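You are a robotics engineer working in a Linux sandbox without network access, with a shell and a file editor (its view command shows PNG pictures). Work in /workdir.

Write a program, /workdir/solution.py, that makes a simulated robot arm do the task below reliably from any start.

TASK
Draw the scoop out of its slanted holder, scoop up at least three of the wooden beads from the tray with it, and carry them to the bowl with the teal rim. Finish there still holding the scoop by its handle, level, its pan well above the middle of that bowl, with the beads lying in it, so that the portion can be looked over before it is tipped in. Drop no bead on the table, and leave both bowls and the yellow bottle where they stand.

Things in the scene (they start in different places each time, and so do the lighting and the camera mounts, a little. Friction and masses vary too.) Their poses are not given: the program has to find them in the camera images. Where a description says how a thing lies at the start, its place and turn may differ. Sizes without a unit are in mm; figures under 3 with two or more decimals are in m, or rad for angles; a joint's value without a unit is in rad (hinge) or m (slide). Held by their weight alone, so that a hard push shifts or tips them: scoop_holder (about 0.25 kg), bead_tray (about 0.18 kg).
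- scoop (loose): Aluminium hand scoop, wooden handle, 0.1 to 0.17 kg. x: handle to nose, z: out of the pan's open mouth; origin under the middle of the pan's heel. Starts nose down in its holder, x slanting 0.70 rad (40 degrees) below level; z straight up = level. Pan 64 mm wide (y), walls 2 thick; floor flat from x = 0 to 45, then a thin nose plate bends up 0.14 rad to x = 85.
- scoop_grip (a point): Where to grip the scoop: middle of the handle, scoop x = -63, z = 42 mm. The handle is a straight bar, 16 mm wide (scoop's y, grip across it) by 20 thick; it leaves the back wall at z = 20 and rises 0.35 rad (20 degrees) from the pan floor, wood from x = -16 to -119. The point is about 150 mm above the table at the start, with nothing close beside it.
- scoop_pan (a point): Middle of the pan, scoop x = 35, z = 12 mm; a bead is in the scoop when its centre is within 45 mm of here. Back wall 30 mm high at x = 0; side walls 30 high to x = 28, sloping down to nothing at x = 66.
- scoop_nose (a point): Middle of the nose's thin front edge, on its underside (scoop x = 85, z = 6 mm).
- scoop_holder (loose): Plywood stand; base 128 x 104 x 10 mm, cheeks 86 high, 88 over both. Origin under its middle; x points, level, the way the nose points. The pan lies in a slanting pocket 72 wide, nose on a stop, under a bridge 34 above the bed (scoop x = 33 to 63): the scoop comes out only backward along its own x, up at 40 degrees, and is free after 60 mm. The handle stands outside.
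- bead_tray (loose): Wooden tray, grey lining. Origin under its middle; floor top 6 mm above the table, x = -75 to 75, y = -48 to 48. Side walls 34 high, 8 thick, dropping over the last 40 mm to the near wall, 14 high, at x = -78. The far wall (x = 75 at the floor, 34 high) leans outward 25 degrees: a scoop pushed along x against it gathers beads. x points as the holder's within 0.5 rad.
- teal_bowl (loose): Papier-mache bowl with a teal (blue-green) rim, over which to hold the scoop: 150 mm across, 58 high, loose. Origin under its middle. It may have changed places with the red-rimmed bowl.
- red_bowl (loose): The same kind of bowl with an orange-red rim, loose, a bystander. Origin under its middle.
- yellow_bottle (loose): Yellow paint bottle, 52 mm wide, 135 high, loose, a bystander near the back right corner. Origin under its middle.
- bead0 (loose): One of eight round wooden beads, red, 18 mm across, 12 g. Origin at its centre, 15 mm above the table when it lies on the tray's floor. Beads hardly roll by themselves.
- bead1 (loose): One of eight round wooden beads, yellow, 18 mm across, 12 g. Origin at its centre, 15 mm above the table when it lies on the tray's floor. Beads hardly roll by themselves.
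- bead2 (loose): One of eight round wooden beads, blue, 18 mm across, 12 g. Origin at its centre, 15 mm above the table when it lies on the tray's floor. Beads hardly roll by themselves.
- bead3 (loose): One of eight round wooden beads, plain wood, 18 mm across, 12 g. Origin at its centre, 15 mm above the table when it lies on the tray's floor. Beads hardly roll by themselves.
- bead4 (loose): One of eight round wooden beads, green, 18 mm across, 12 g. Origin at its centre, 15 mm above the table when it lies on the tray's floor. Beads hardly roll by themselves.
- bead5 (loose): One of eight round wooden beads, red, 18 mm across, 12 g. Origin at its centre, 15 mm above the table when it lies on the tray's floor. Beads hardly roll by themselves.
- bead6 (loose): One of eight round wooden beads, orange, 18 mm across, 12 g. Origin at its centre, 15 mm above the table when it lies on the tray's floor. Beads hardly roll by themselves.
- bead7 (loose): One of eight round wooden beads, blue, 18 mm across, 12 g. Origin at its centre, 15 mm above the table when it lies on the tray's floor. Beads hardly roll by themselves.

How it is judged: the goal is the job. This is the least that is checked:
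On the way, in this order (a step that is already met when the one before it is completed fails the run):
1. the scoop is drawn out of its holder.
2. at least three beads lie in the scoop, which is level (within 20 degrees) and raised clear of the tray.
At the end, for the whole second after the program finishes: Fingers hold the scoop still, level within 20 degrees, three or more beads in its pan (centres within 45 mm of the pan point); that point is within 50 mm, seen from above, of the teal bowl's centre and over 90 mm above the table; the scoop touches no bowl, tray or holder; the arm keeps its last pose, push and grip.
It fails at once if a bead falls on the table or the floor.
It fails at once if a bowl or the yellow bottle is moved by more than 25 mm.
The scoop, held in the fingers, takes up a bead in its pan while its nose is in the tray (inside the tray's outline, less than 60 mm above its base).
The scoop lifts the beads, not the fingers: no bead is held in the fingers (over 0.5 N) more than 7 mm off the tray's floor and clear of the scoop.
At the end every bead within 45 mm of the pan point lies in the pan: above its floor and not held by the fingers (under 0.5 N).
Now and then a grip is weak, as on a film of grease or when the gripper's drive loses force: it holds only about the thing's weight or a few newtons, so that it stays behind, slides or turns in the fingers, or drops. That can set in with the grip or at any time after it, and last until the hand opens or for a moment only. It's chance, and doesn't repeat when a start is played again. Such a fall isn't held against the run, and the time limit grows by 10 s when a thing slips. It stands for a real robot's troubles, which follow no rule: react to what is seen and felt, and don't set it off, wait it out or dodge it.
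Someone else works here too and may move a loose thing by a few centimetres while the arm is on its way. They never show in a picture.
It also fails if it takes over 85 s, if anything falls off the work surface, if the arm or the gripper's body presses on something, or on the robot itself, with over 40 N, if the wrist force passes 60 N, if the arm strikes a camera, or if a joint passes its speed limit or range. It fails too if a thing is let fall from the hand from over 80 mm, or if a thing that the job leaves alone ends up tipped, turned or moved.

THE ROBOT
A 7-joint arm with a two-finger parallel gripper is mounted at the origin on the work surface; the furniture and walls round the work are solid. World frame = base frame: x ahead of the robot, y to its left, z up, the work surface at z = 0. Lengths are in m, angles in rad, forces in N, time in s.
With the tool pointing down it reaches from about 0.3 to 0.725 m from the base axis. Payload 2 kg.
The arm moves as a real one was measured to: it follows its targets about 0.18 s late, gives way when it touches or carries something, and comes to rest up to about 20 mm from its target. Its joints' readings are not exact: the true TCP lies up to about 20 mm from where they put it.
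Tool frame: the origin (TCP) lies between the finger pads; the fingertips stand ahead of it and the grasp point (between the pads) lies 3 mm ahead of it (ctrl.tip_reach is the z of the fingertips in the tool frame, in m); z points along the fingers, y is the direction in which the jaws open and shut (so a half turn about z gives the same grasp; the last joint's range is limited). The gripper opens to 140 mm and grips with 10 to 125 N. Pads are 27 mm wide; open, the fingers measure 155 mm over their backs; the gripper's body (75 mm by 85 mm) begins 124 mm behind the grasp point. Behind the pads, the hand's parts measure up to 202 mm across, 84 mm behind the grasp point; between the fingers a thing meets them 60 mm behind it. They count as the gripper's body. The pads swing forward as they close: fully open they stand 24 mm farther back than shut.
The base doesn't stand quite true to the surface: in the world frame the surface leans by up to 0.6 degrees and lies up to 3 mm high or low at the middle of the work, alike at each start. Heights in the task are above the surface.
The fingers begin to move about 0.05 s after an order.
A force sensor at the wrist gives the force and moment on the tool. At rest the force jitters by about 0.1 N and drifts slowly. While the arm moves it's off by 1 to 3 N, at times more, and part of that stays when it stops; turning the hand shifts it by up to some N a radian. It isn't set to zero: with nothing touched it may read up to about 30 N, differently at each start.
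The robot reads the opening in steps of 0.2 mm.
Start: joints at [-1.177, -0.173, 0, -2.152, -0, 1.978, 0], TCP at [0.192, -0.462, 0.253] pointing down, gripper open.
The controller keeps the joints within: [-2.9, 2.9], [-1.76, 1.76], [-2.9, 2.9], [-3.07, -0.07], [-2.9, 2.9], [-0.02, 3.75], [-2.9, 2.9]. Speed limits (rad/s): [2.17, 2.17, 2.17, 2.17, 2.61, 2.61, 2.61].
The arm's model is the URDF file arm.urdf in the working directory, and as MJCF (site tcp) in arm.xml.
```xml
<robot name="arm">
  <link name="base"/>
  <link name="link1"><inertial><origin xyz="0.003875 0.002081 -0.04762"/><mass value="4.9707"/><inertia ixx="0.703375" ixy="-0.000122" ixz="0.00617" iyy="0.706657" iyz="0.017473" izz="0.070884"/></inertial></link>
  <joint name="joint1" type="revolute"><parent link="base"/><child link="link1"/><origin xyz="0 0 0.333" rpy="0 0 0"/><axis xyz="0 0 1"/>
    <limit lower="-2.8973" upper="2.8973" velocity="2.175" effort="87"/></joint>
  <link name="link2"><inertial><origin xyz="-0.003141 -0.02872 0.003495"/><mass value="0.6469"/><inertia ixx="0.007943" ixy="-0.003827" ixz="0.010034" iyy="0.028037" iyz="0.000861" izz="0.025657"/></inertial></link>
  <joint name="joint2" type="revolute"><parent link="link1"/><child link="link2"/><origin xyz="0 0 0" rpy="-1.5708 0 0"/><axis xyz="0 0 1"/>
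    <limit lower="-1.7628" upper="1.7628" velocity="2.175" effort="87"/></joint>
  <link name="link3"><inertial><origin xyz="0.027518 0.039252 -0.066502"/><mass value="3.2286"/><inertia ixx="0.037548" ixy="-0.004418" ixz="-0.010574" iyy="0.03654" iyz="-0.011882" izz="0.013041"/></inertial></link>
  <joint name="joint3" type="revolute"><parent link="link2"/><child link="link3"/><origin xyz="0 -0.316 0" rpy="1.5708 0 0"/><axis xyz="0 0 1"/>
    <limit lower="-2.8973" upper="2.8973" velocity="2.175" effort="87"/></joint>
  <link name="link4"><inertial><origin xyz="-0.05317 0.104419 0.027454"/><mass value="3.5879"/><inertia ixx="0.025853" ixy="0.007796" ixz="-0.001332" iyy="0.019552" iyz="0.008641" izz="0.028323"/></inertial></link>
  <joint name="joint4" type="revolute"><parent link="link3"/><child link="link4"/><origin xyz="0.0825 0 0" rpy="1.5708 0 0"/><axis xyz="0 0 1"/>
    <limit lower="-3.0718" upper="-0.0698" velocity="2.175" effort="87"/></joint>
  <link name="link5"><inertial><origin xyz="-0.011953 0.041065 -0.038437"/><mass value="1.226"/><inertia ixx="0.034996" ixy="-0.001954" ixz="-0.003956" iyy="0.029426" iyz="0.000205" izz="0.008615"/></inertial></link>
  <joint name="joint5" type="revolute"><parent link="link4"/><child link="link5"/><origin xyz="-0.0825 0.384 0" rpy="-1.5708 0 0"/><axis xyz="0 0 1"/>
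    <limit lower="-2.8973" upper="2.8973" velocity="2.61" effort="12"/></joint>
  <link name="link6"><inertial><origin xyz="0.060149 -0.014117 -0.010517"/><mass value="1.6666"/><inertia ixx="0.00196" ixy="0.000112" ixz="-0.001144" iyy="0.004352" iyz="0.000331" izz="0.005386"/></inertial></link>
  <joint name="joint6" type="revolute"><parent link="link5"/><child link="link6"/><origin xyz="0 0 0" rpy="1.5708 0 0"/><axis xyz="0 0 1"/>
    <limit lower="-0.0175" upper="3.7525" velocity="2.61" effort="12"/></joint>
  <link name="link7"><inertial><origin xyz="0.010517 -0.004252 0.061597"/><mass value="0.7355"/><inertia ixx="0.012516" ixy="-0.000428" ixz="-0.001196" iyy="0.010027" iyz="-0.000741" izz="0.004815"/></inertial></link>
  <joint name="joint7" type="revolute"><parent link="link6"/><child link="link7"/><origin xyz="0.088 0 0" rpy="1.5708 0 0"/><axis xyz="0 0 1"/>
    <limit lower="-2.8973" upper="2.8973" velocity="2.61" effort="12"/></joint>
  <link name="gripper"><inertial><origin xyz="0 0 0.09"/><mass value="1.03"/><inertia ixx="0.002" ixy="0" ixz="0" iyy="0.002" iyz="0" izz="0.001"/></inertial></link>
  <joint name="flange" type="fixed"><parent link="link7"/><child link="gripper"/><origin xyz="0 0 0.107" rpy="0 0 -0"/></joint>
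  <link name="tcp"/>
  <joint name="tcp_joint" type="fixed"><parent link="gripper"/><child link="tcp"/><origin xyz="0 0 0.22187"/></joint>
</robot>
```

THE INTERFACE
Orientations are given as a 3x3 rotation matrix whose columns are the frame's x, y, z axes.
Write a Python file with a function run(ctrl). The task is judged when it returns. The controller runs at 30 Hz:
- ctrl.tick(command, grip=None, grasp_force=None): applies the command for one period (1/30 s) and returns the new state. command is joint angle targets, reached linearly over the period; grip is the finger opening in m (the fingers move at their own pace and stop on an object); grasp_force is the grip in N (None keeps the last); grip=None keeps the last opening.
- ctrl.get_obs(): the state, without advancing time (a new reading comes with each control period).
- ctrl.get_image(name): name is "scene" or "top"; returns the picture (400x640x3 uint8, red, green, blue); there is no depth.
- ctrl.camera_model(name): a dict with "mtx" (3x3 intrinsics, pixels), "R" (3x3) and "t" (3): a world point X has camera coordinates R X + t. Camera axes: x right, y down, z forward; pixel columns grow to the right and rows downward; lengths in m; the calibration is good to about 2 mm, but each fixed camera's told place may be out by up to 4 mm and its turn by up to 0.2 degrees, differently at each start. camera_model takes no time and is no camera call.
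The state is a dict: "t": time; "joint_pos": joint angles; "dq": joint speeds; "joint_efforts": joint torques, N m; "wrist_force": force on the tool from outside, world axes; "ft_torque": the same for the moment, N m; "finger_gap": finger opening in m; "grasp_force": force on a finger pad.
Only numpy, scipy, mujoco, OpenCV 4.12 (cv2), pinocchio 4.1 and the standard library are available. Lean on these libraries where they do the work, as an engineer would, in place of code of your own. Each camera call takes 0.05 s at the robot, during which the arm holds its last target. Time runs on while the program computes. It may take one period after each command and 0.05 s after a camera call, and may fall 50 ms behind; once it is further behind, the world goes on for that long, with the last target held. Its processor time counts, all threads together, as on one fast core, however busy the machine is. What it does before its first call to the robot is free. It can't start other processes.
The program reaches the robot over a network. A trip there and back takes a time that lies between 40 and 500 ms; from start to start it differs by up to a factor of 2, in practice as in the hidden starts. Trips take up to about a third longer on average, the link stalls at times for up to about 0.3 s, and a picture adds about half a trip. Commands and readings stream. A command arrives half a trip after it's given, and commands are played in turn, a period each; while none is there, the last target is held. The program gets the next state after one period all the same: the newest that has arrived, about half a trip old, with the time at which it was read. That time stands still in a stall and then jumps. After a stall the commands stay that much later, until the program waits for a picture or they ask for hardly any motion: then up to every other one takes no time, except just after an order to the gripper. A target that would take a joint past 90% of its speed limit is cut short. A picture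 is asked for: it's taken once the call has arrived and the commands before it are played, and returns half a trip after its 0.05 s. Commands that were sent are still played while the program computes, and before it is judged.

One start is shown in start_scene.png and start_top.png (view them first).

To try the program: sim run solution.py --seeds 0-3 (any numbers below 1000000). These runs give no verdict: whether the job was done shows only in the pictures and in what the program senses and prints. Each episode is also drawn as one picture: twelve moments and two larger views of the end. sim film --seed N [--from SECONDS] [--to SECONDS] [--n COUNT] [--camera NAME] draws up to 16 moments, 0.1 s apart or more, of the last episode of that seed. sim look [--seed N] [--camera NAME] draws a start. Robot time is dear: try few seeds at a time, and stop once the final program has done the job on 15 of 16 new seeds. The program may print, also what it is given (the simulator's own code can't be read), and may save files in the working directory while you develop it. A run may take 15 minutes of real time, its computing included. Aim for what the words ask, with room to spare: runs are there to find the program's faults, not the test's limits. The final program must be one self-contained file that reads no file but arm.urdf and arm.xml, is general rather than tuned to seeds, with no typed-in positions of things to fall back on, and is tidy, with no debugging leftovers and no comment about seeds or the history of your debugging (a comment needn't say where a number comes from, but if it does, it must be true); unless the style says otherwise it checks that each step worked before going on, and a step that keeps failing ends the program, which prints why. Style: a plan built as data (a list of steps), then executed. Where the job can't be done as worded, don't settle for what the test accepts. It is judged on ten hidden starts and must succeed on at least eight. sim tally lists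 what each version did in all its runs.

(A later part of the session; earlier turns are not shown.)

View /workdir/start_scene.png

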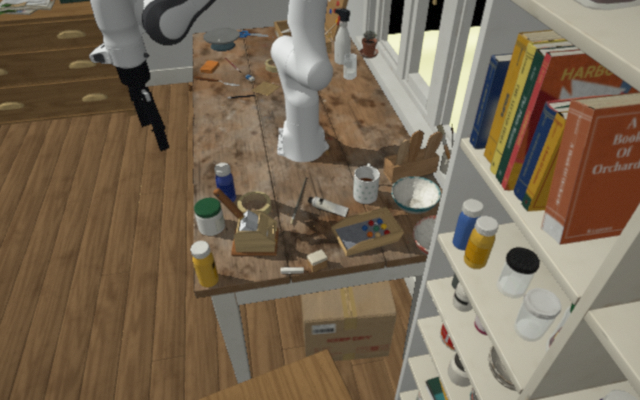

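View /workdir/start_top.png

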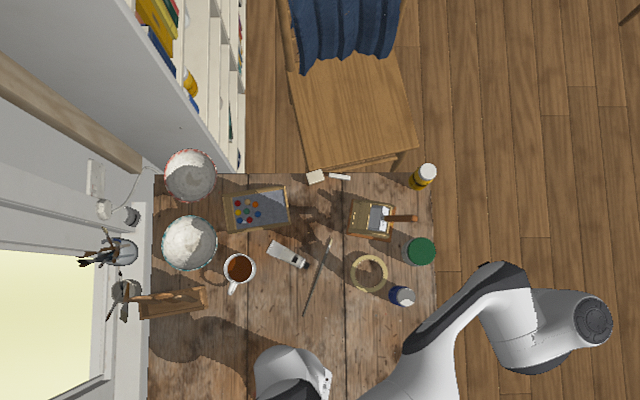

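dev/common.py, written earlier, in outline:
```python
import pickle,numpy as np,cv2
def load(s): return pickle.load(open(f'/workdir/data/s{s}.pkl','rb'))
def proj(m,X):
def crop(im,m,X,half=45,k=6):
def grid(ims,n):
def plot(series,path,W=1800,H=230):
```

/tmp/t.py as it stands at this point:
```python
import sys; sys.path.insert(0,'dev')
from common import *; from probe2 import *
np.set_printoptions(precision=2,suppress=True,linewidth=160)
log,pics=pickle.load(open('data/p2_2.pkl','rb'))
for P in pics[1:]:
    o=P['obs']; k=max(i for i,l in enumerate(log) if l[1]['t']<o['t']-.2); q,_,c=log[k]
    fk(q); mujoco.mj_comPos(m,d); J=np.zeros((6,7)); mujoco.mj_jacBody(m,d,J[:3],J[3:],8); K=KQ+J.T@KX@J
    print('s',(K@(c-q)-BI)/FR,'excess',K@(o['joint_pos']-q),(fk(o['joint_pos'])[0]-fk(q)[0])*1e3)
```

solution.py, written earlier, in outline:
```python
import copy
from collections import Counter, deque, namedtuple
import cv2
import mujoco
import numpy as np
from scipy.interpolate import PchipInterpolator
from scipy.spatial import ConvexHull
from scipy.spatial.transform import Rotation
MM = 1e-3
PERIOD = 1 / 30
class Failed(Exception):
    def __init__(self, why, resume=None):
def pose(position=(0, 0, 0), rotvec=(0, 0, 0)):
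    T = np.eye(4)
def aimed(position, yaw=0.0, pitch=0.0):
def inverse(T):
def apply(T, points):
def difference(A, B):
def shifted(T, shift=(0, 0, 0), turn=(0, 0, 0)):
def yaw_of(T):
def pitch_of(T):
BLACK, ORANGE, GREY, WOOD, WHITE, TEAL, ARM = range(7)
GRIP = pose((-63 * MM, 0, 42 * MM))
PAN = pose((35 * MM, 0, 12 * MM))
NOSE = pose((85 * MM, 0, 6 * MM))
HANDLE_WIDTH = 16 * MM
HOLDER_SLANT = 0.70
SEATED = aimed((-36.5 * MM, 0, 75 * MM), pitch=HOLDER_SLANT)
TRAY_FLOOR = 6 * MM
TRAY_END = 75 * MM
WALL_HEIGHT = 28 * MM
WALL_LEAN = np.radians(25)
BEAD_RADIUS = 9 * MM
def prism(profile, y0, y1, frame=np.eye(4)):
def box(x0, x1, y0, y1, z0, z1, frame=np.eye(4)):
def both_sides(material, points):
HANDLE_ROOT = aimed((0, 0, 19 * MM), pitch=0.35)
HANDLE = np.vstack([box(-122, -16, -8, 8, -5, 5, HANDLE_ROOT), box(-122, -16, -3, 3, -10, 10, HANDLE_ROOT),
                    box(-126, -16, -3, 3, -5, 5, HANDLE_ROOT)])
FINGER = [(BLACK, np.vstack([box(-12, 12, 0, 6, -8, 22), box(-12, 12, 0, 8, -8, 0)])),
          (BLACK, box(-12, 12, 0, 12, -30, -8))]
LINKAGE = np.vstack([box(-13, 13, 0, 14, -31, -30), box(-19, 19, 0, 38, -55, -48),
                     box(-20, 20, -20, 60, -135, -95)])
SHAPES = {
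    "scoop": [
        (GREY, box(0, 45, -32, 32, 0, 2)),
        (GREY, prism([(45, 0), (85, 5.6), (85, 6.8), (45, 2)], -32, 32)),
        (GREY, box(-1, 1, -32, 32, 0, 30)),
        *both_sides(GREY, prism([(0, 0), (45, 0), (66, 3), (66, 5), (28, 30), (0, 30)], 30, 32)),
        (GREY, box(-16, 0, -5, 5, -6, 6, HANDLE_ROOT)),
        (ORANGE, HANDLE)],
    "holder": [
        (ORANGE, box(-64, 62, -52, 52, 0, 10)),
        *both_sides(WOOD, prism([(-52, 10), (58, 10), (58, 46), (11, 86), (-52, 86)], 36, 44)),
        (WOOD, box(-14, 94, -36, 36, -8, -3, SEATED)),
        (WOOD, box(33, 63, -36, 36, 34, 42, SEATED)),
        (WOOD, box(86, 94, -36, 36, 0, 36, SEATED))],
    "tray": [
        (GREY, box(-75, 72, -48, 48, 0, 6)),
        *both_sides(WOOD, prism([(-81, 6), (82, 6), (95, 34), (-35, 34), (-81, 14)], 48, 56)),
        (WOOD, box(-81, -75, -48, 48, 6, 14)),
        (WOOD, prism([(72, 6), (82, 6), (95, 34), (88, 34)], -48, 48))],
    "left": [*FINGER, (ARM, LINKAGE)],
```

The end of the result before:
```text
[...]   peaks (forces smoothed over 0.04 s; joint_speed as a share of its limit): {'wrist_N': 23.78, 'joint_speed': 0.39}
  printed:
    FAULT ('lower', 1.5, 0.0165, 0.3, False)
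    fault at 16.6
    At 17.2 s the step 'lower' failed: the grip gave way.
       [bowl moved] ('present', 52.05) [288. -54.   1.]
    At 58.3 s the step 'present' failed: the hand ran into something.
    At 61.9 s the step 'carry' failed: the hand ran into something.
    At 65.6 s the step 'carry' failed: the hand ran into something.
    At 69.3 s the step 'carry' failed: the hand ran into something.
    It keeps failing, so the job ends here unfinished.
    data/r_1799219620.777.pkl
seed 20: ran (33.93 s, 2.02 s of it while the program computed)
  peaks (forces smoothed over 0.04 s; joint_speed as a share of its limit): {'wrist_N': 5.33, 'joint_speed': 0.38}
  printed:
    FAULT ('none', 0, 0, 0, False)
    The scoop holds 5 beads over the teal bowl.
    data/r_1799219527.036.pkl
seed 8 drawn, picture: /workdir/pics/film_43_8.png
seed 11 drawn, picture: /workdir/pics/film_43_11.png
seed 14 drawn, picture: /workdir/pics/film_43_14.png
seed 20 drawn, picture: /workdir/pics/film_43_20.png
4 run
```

```bash
cd /workdir; export OPENBLAS_NUM_THREADS=1; for s in 11 14; do python dev/show.py $s | cut -c1-400 | head -1; cp /tmp/b.png /tmp/b$s.png; done; cat > /tmp/t.py <<'E'
import sys,time,glob; sys.path[:0]=['dev','.']
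from common import *; from solution import *
M=Model(); ims=[]
for s in (0,2,3,4,5,6,7,8,11,14,20):
  R=pickle.load(open(f'data/r_{s}.pkl','rb')); out=[]; b0=None
  for f in R['fits']:
    if f['step'] not in('survey','lift','present') or 'scoop' not in f['reach']: continue
    W=World(M); W.x=f['x']; v=View(*R['pics'][f['views'][0]])
    sc,p=W.search([v],BOWL_PROBES,[0],3e-3); b0=b0 or p
    a=np.add(b0[:2],[[-.07],[.07]])
    out.append(f"{f['step']} {sc:.2f} near {W.search([v],BOWL_PROBES,[0],3e-3,a)[0]:.2f} teal {W.search([v],BOWL_PROBES[:36],[0],3e-3,a)[0]:.2f} d {np.hypot(p[0]-b0[0],p[1]-b0[1])*1e3:.0f}")
    if f['step']=='present' and s in(14,5,20,6):
        ims+= [cv2.resize(R['pics'][f['views'][0]][1][60:300,120:360,::-1],None,fx=2,fy=2),cv2.cvtColor(cv2.resize((v.match[TEAL][60:300,120:360]*255).astype(np.uint8),None,fx=2,fy=2),8)]
  print(s,np.round(b0[:2],3),' | '.join(out))
cv2.imwrite('/tmp/a.png',grid(ims,4))
E
python /tmp/t.py
```

View /tmp/a.png

View /tmp/b11.png

```text
survey 0.0 | sight the hand 1.1 | approach 5.4 | straddle 7.7 | grip 9.7 | draw 11.1 | sight the tray 14.3 | lower 17.4 | touch down 19.5 | stroke 23.4 | lift 28.0 | take stock 29.4 | lay down 30.6 | let go 32.5 | approach 34.0 | straddle 37.5 | grip 41.2 | let go 42.9 | approach 44.3 | straddle 45.9 | grip 48.4 | carry on 49.8 | lift 50.3 | empty the pan 53.5 | carry on 56.6 | sight the tray 57.6
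survey 0.0 | sight the hand 0.7 | approach 4.0 | straddle 6.3 | grip 8.1 | draw 9.3 | sight the tray 12.2 | lower 15.1 | take stock 17.2 | let go 18.1 | find the scoop 18.6 | approach 26.6 | straddle 28.7 | grip 32.5 | carry on 33.7 | sight the tray 34.6 | lower 36.1 | touch down 38.2 | stroke 42.1 | lift 46.6 | carry 49.3 | present 52.0 | take stock 58.3 | carry 59.1 | take stock 61.9 | carry 62.
0 [0.54  0.289] survey 0.78 near 0.77 teal 0.54 d 0 | lift 0.77 near 0.77 teal 0.54 d 0 | present 0.67 near 0.66 teal 0.41 d 0
2 [0.375 0.262] survey 0.78 near 0.76 teal 0.52 d 0 | lift 0.77 near 0.78 teal 0.56 d 3 | present 0.71 near 0.71 teal 0.50 d 3
3 [0.354 0.283] survey 0.76 near 0.76 teal 0.51 d 0 | lift 0.78 near 0.76 teal 0.51 d 3 | present 0.74 near 0.71 teal 0.51 d 3
4 [0.378 0.313] survey 0.76 near 0.78 teal 0.56 d 0 | lift 0.80 near 0.79 teal 0.58 d 3 | present 0.74 near 0.72 teal 0.51 d 3
5 [0.54  0.292] survey 0.79 near 0.77 teal 0.53 d 0 | lift 0.77 near 0.77 teal 0.55 d 0 | present 0.67 near 0.69 teal 0.48 d 3
6 [0.387 0.307] survey 0.77 near 0.77 teal 0.54 d 0 | lift 0.76 near 0.77 teal 0.54 d 0 | present 0.66 near 0.65 teal 0.39 d 0
7 [0.381 0.304] survey 0.78 near 0.78 teal 0.55 d 0 | lift 0.77 near 0.78 teal 0.57 d 4 | present 0.72 near 0.74 teal 0.56 d 4
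8 [0.546 0.292] survey 0.75 near 0.76 teal 0.51 d 0 | lift 0.74 near 0.75 teal 0.50 d 0 | lift 0.73 near 0.75 teal 0.49 d 3 | present 0.70 near 0.69 teal 0.40 d 3
11 [0.531 0.283] survey 0.78 near 0.76 teal 0.51 d 0 | lift 0.78 near 0.79 teal 0.57 d 3 | lift 0.77 near 0.79 teal 0.57 d 3 | present 0.71 near 0.71 teal 0.50 d 3
14 [0.384 0.307] survey 0.76 near 0.72 teal 0.43 d 0 | lift 0.76 near 0.73 teal 0.45 d 0 | present 0.58 near 0.56 teal 0.31 d 293
20 [0.54  0.283] survey 0.78 near 0.79 teal 0.57 d 0 | lift 0.75 near 0.74 teal 0.48 d 0 | present 0.69 near 0.69 teal 0.46 d 0
```

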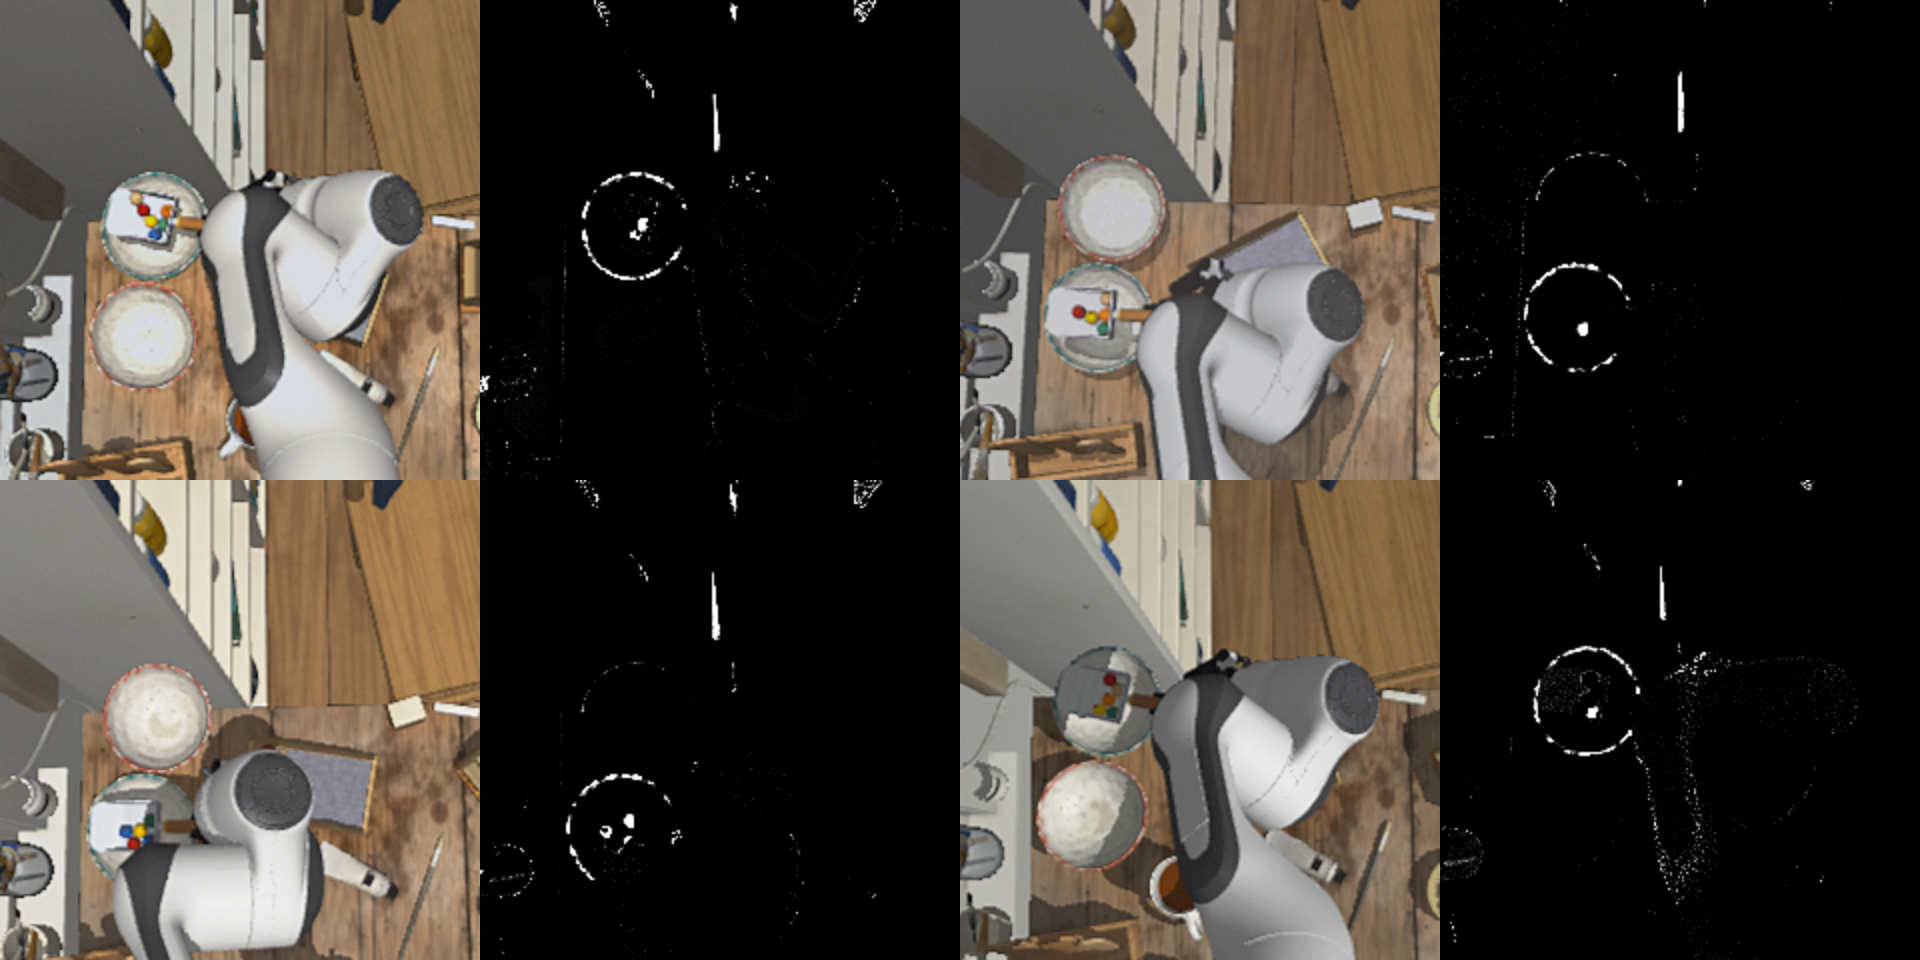

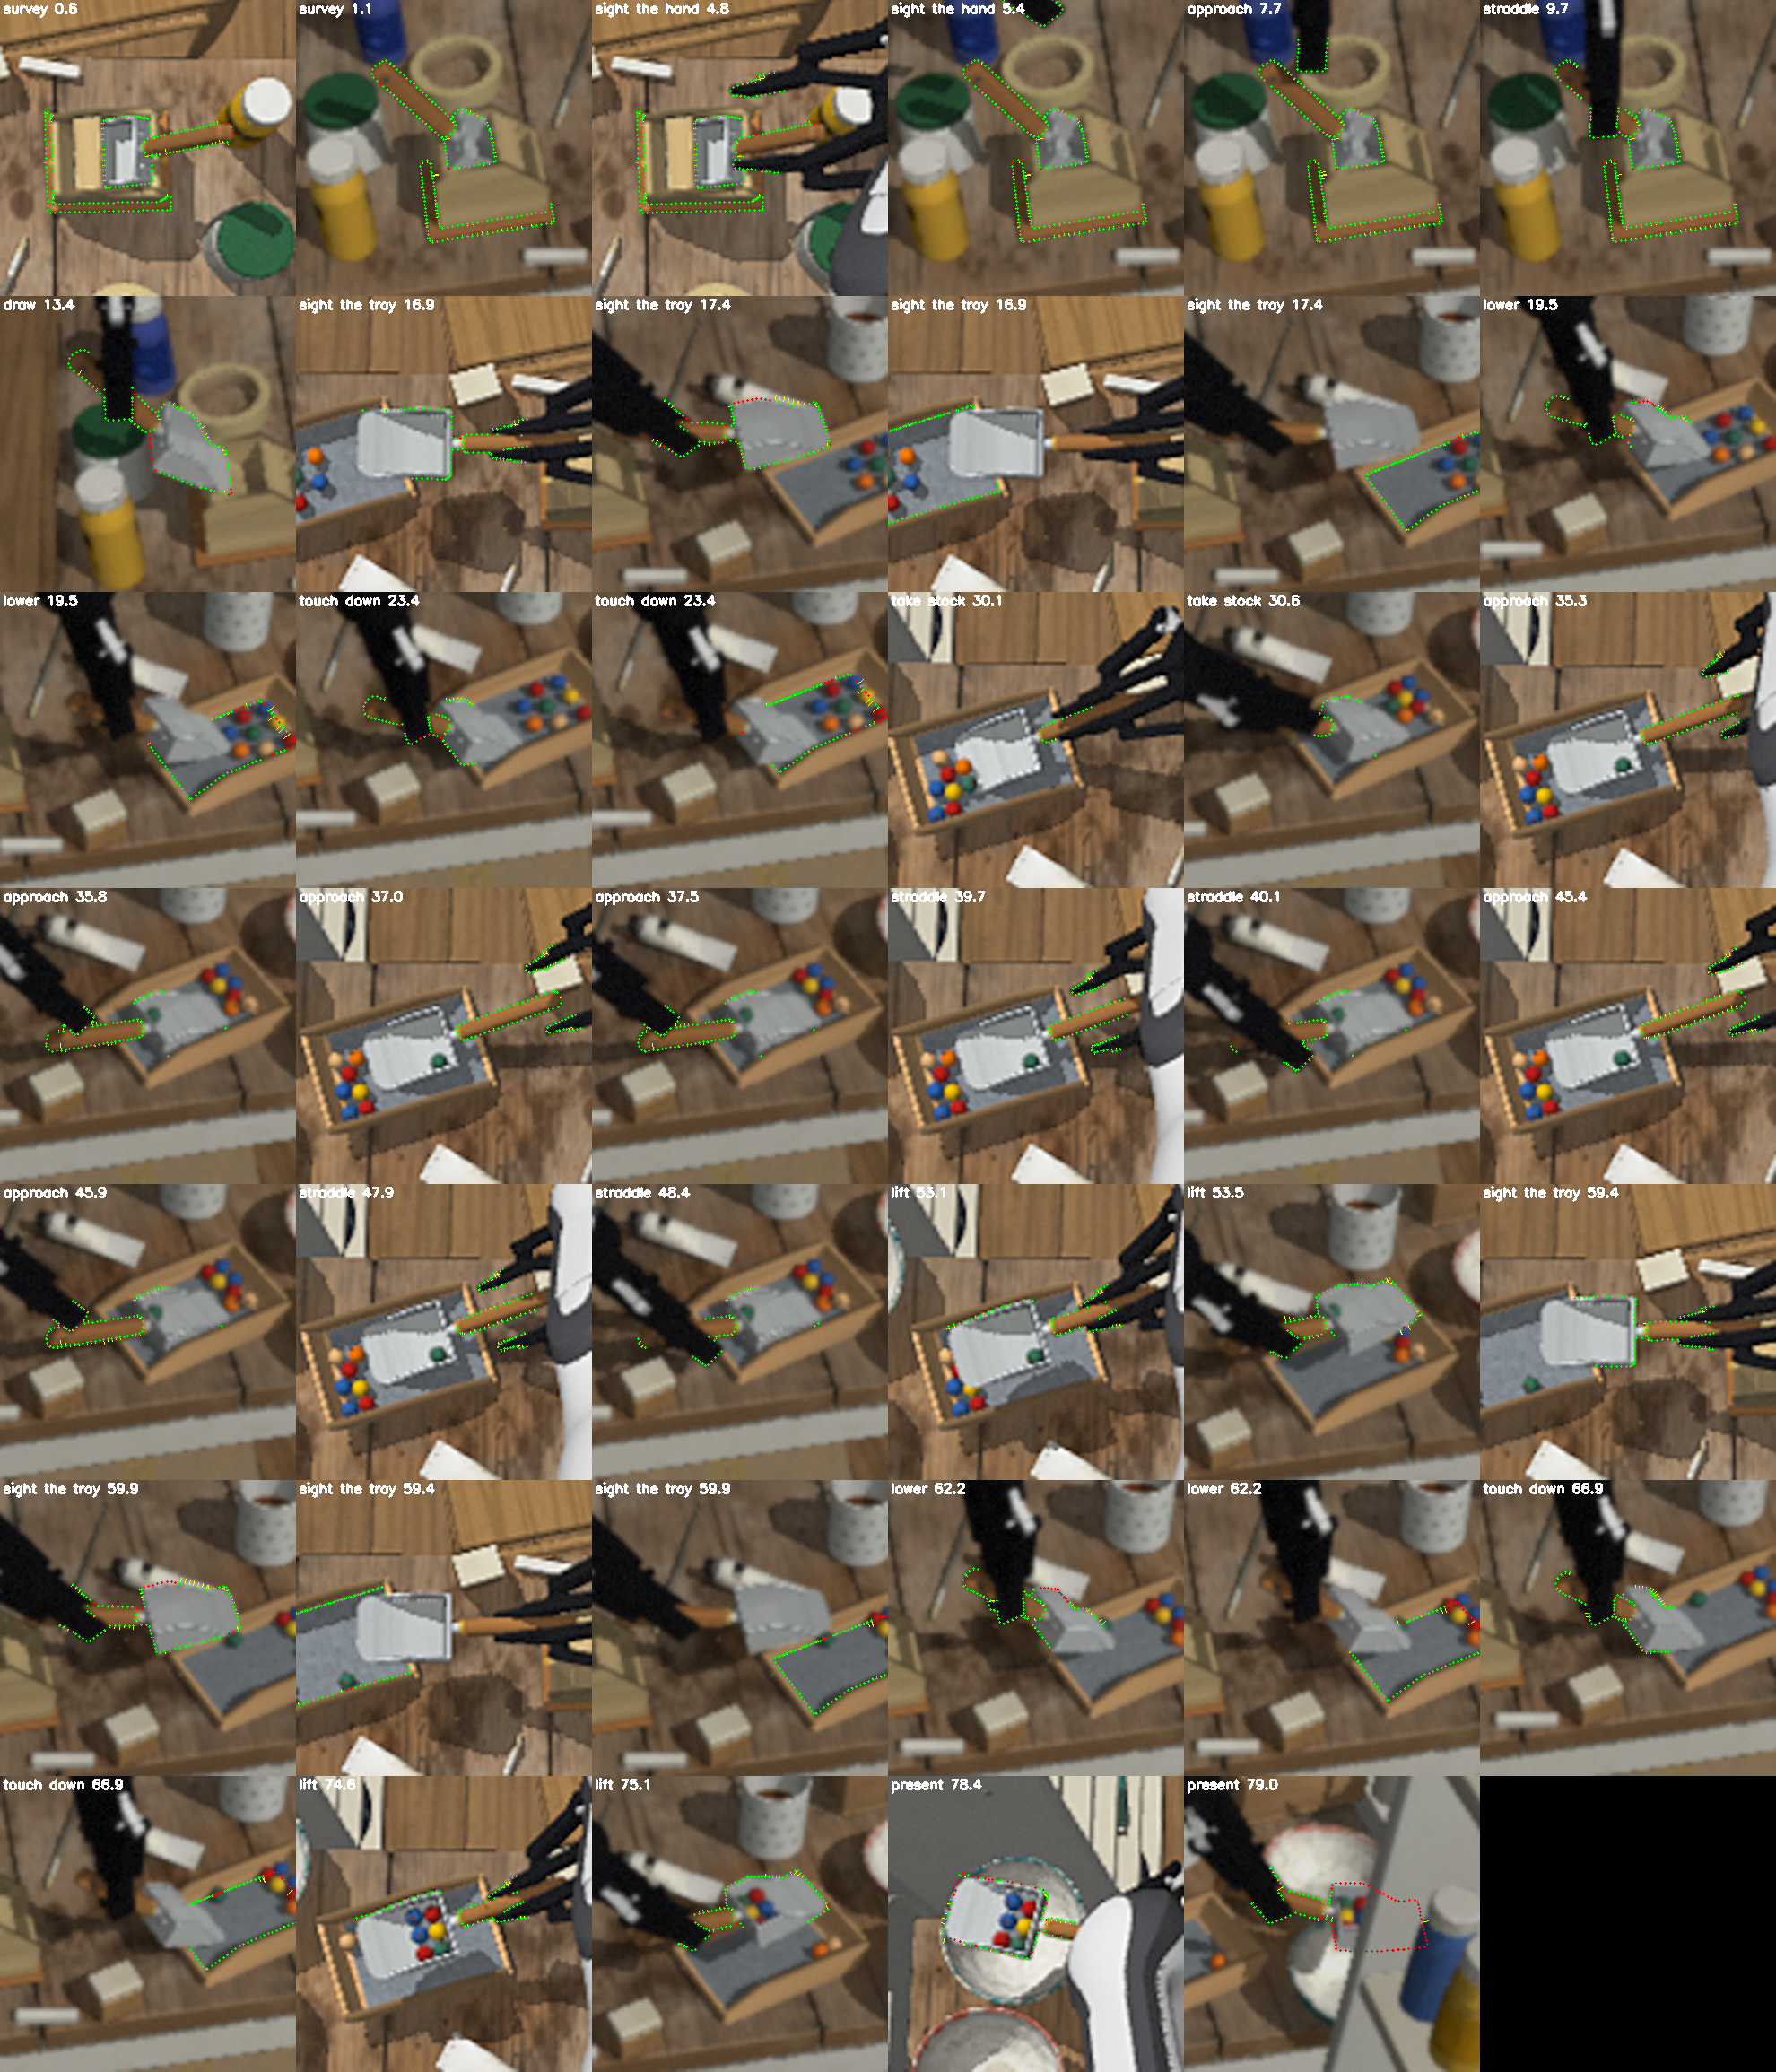

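```bash
cd /workdir; export OPENBLAS_NUM_THREADS=1; python dev/show.py 14 | sed -n 8,22p; python - <<'E'
import cv2; im=cv2.imread('/tmp/b.png'); cv2.imwrite('/tmp/b.png',im[660:1980])
import pickle,glob,collections,numpy as np
S=collections.defaultdict(list)
for f in sorted(glob.glob('data/r_*.pkl')):
    for x in pickle.load(open(f,'rb'))['fits']:
        for k,v in x['support'].items():
            if k not in('left','right'): S[x['step'],k].append(round(float(v),2))
for k,v in S.items(): print(k,sorted(v)[:8])
E
```

View /tmp/b.png

```text
 14.8 sight the tray   tray:0.75 hand [ 0.1 -0.1 -0.1] scoop [ 0.1 -0.  -0.1 -0.1 -0.  -0. ] play [-4.8 -0.1  0.5  4.8 -3.  -5.2]
 23.0 find the scoop   tray:0.70 hand [ 0.  -0.  -0.1] scoop [ 0.1 -0.  -0.1  0.2  0.6 -0.1] play [0. 0. 0. 0. 0. 0.]
 23.0 find the scoop   scoop:0.57 hand [ 0.2  0.3 -0.1] scoop [  30.4   -1.2   22.7  185.7   96.  -220.8] play [  -9.     2.6   -6.7   52.1 -202.5 -220.6]
 23.0 find the scoop   scoop:0.92 hand [-0.   0.2 -0.1] scoop [ 1.6 -4.1  7.3 36.2 17.9 22.7] play [ -2.2  -5.3   3.2  30.  -32.6  13.2]
 23.0 find the scoop   scoop:0.56 hand [-0.2 -0.   0. ] scoop [ 10.6   6.3   2.3  56.4 -55.3 -26.1] play [  5.1  -2.5  -5.3 -35.  -64.9 -38.4]
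 23.0 find the scoop   scoop:0.47 hand [-0. -0.  0.] scoop [ 13.6   2.7 -19.1  -7.1 -59.5 -65.8] play [ 16.1   0.5 -12.6  -7.4  -2.8 -88.6]
 23.0 find the scoop   scoop:0.91 hand [ 0. -0.  0.] scoop [ 0.3 -0.3 -0.   0.3  6.4  0.1] play [-0.2 -0.2  0.2  6.   0.7 -2.3]
 28.4 approach         scoop:0.90 left:0.89 right:0.82 hand [-0.2  0.4  0.1] scoop [-0.1 -0.2  0.1  3.5  8.2  1. ] play [-0.4 -0.1  0.  14.4 -1.6 -4.5]
 30.6 straddle         scoop:0.92 left:0.92 right:0.87 hand [-0.   0.1 -0.1] scoop [ 0.2 -0.1  0.   1.   7.1  0.1] play [-0.5 -0.2  0.  21.1 -1.6 -7.1]
 35.8 sight the tray   scoop:0.94 left:1.00 right:0.99 hand [ 0.3 -0.   0.2] scoop [ 1.  -0.5  0.3  6.4  3.5 -4.6] play [-0.5 -0.1 -0.7  3.7 -5.4 -3.6]
 35.8 sight the tray   tray:0.76 hand [-0.  -0.  -0.1] scoop [-0.  -0.  -0.1  0.   0.1  0. ] play [-0.5 -0.1 -0.7  3.7 -5.3 -3.6]
 38.2 lower            scoop:0.85 left:0.00 right:0.93 hand [-0.6 -0.3 -0.2] scoop [-0.9 -1.1 -0.6 -4.9  2.5  0.3] play [-0.9 -0.1 -0.7  3.3  0.1 -3.2]
 38.2 lower            tray:0.62 hand [ 0. -0. -0.] scoop [ 0. -0. -0. -0.  0.  0.] play [-0.9 -0.1 -0.7  3.3  0.1 -3.2]
 42.1 touch down       scoop:0.91 left:0.00 right:0.96 hand [-0.4 -0.1  0. ] scoop [-0.3  0.5  0.9  4.6  1.3 -1.4] play [-0.8 -0.1 -0.3  5.  -3.8 -3.5]
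 42.1 touch down       tray:0.62 hand [-0. -0.  0.] scoop [-0. -0.  0. -0.  0. -0.] play [-0.8 -0.1 -0.3  5.  -3.8 -3.5]
('survey', 'holder') [0.86, 0.88, 0.89, 0.91, 0.91, 0.94, 0.94, 0.95]
('survey', 'scoop') [0.76, 0.89, 0.89, 0.9, 0.9, 0.94, 0.94, 0.95]
('survey', 'tray') [0.78, 0.79, 0.82, 0.83, 0.83, 0.83, 0.84, 0.84]
('sight the hand', 'holder') [0.88, 0.88, 0.92, 0.93, 0.94, 0.95, 0.95, 0.96]
('sight the hand', 'scoop') [0.76, 0.9, 0.9, 0.9, 0.91, 0.92, 0.94, 0.94]
('approach', 'holder') [0.72, 0.83, 0.86, 0.87, 0.93, 0.93, 0.94, 0.94]
('approach', 'scoop') [0.66, 0.71, 0.72, 0.81, 0.84, 0.89, 0.9, 0.9]
('straddle', 'holder') [0.68, 0.81, 0.9, 0.9, 0.92, 0.94, 0.94, 0.94]
('straddle', 'scoop') [0.7, 0.77, 0.78, 0.8, 0.88, 0.88, 0.89, 0.9]
('draw', 'scoop') [0.71, 0.74, 0.76, 0.77, 0.81, 0.82, 0.83, 0.87]
('sight the tray', 'scoop') [0.88, 0.88, 0.89, 0.89, 0.9, 0.9, 0.91, 0.91]
('sight the tray', 'tray') [0.71, 0.74, 0.75, 0.76, 0.79, 0.79, 0.8, 0.81]
('lower', 'scoop') [0.72, 0.74, 0.78, 0.79, 0.8, 0.82, 0.83, 0.85]
('lower', 'tray') [0.55, 0.55, 0.55, 0.56, 0.59, 0.62, 0.62, 0.65]
('lift', 'scoop') [0.18, 0.8, 0.86, 0.87, 0.88, 0.88, 0.9, 0.9]
('lift', 'tray') [0.9, 0.92, 0.94, 0.94, 0.98]
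('present', 'scoop') [0.57, 0.58, 0.6, 0.61, 0.61, 0.65, 0.71, 0.74]
('touch down', 'scoop') [0.79, 0.83, 0.87, 0.9, 0.91, 0.96, 0.96, 0.97]
('touch down', 'tray') [0.54, 0.57, 0.58, 0.58, 0.59, 0.62, 0.62, 0.66]
('take stock', 'scoop') [0.52, 0.52, 0.57, 0.87, 0.88, 0.9, 0.97, 1.0]
('find the scoop', 'tray') [0.7, 0.87, 0.87, 0.87]
('find the scoop', 'scoop') [0.18, 0.19, 0.2, 0.2, 0.2, 0.2, 0.39, 0.4]
('lay down', 'scoop') [0.89]
('lay down', 'tray') [0.76]
```

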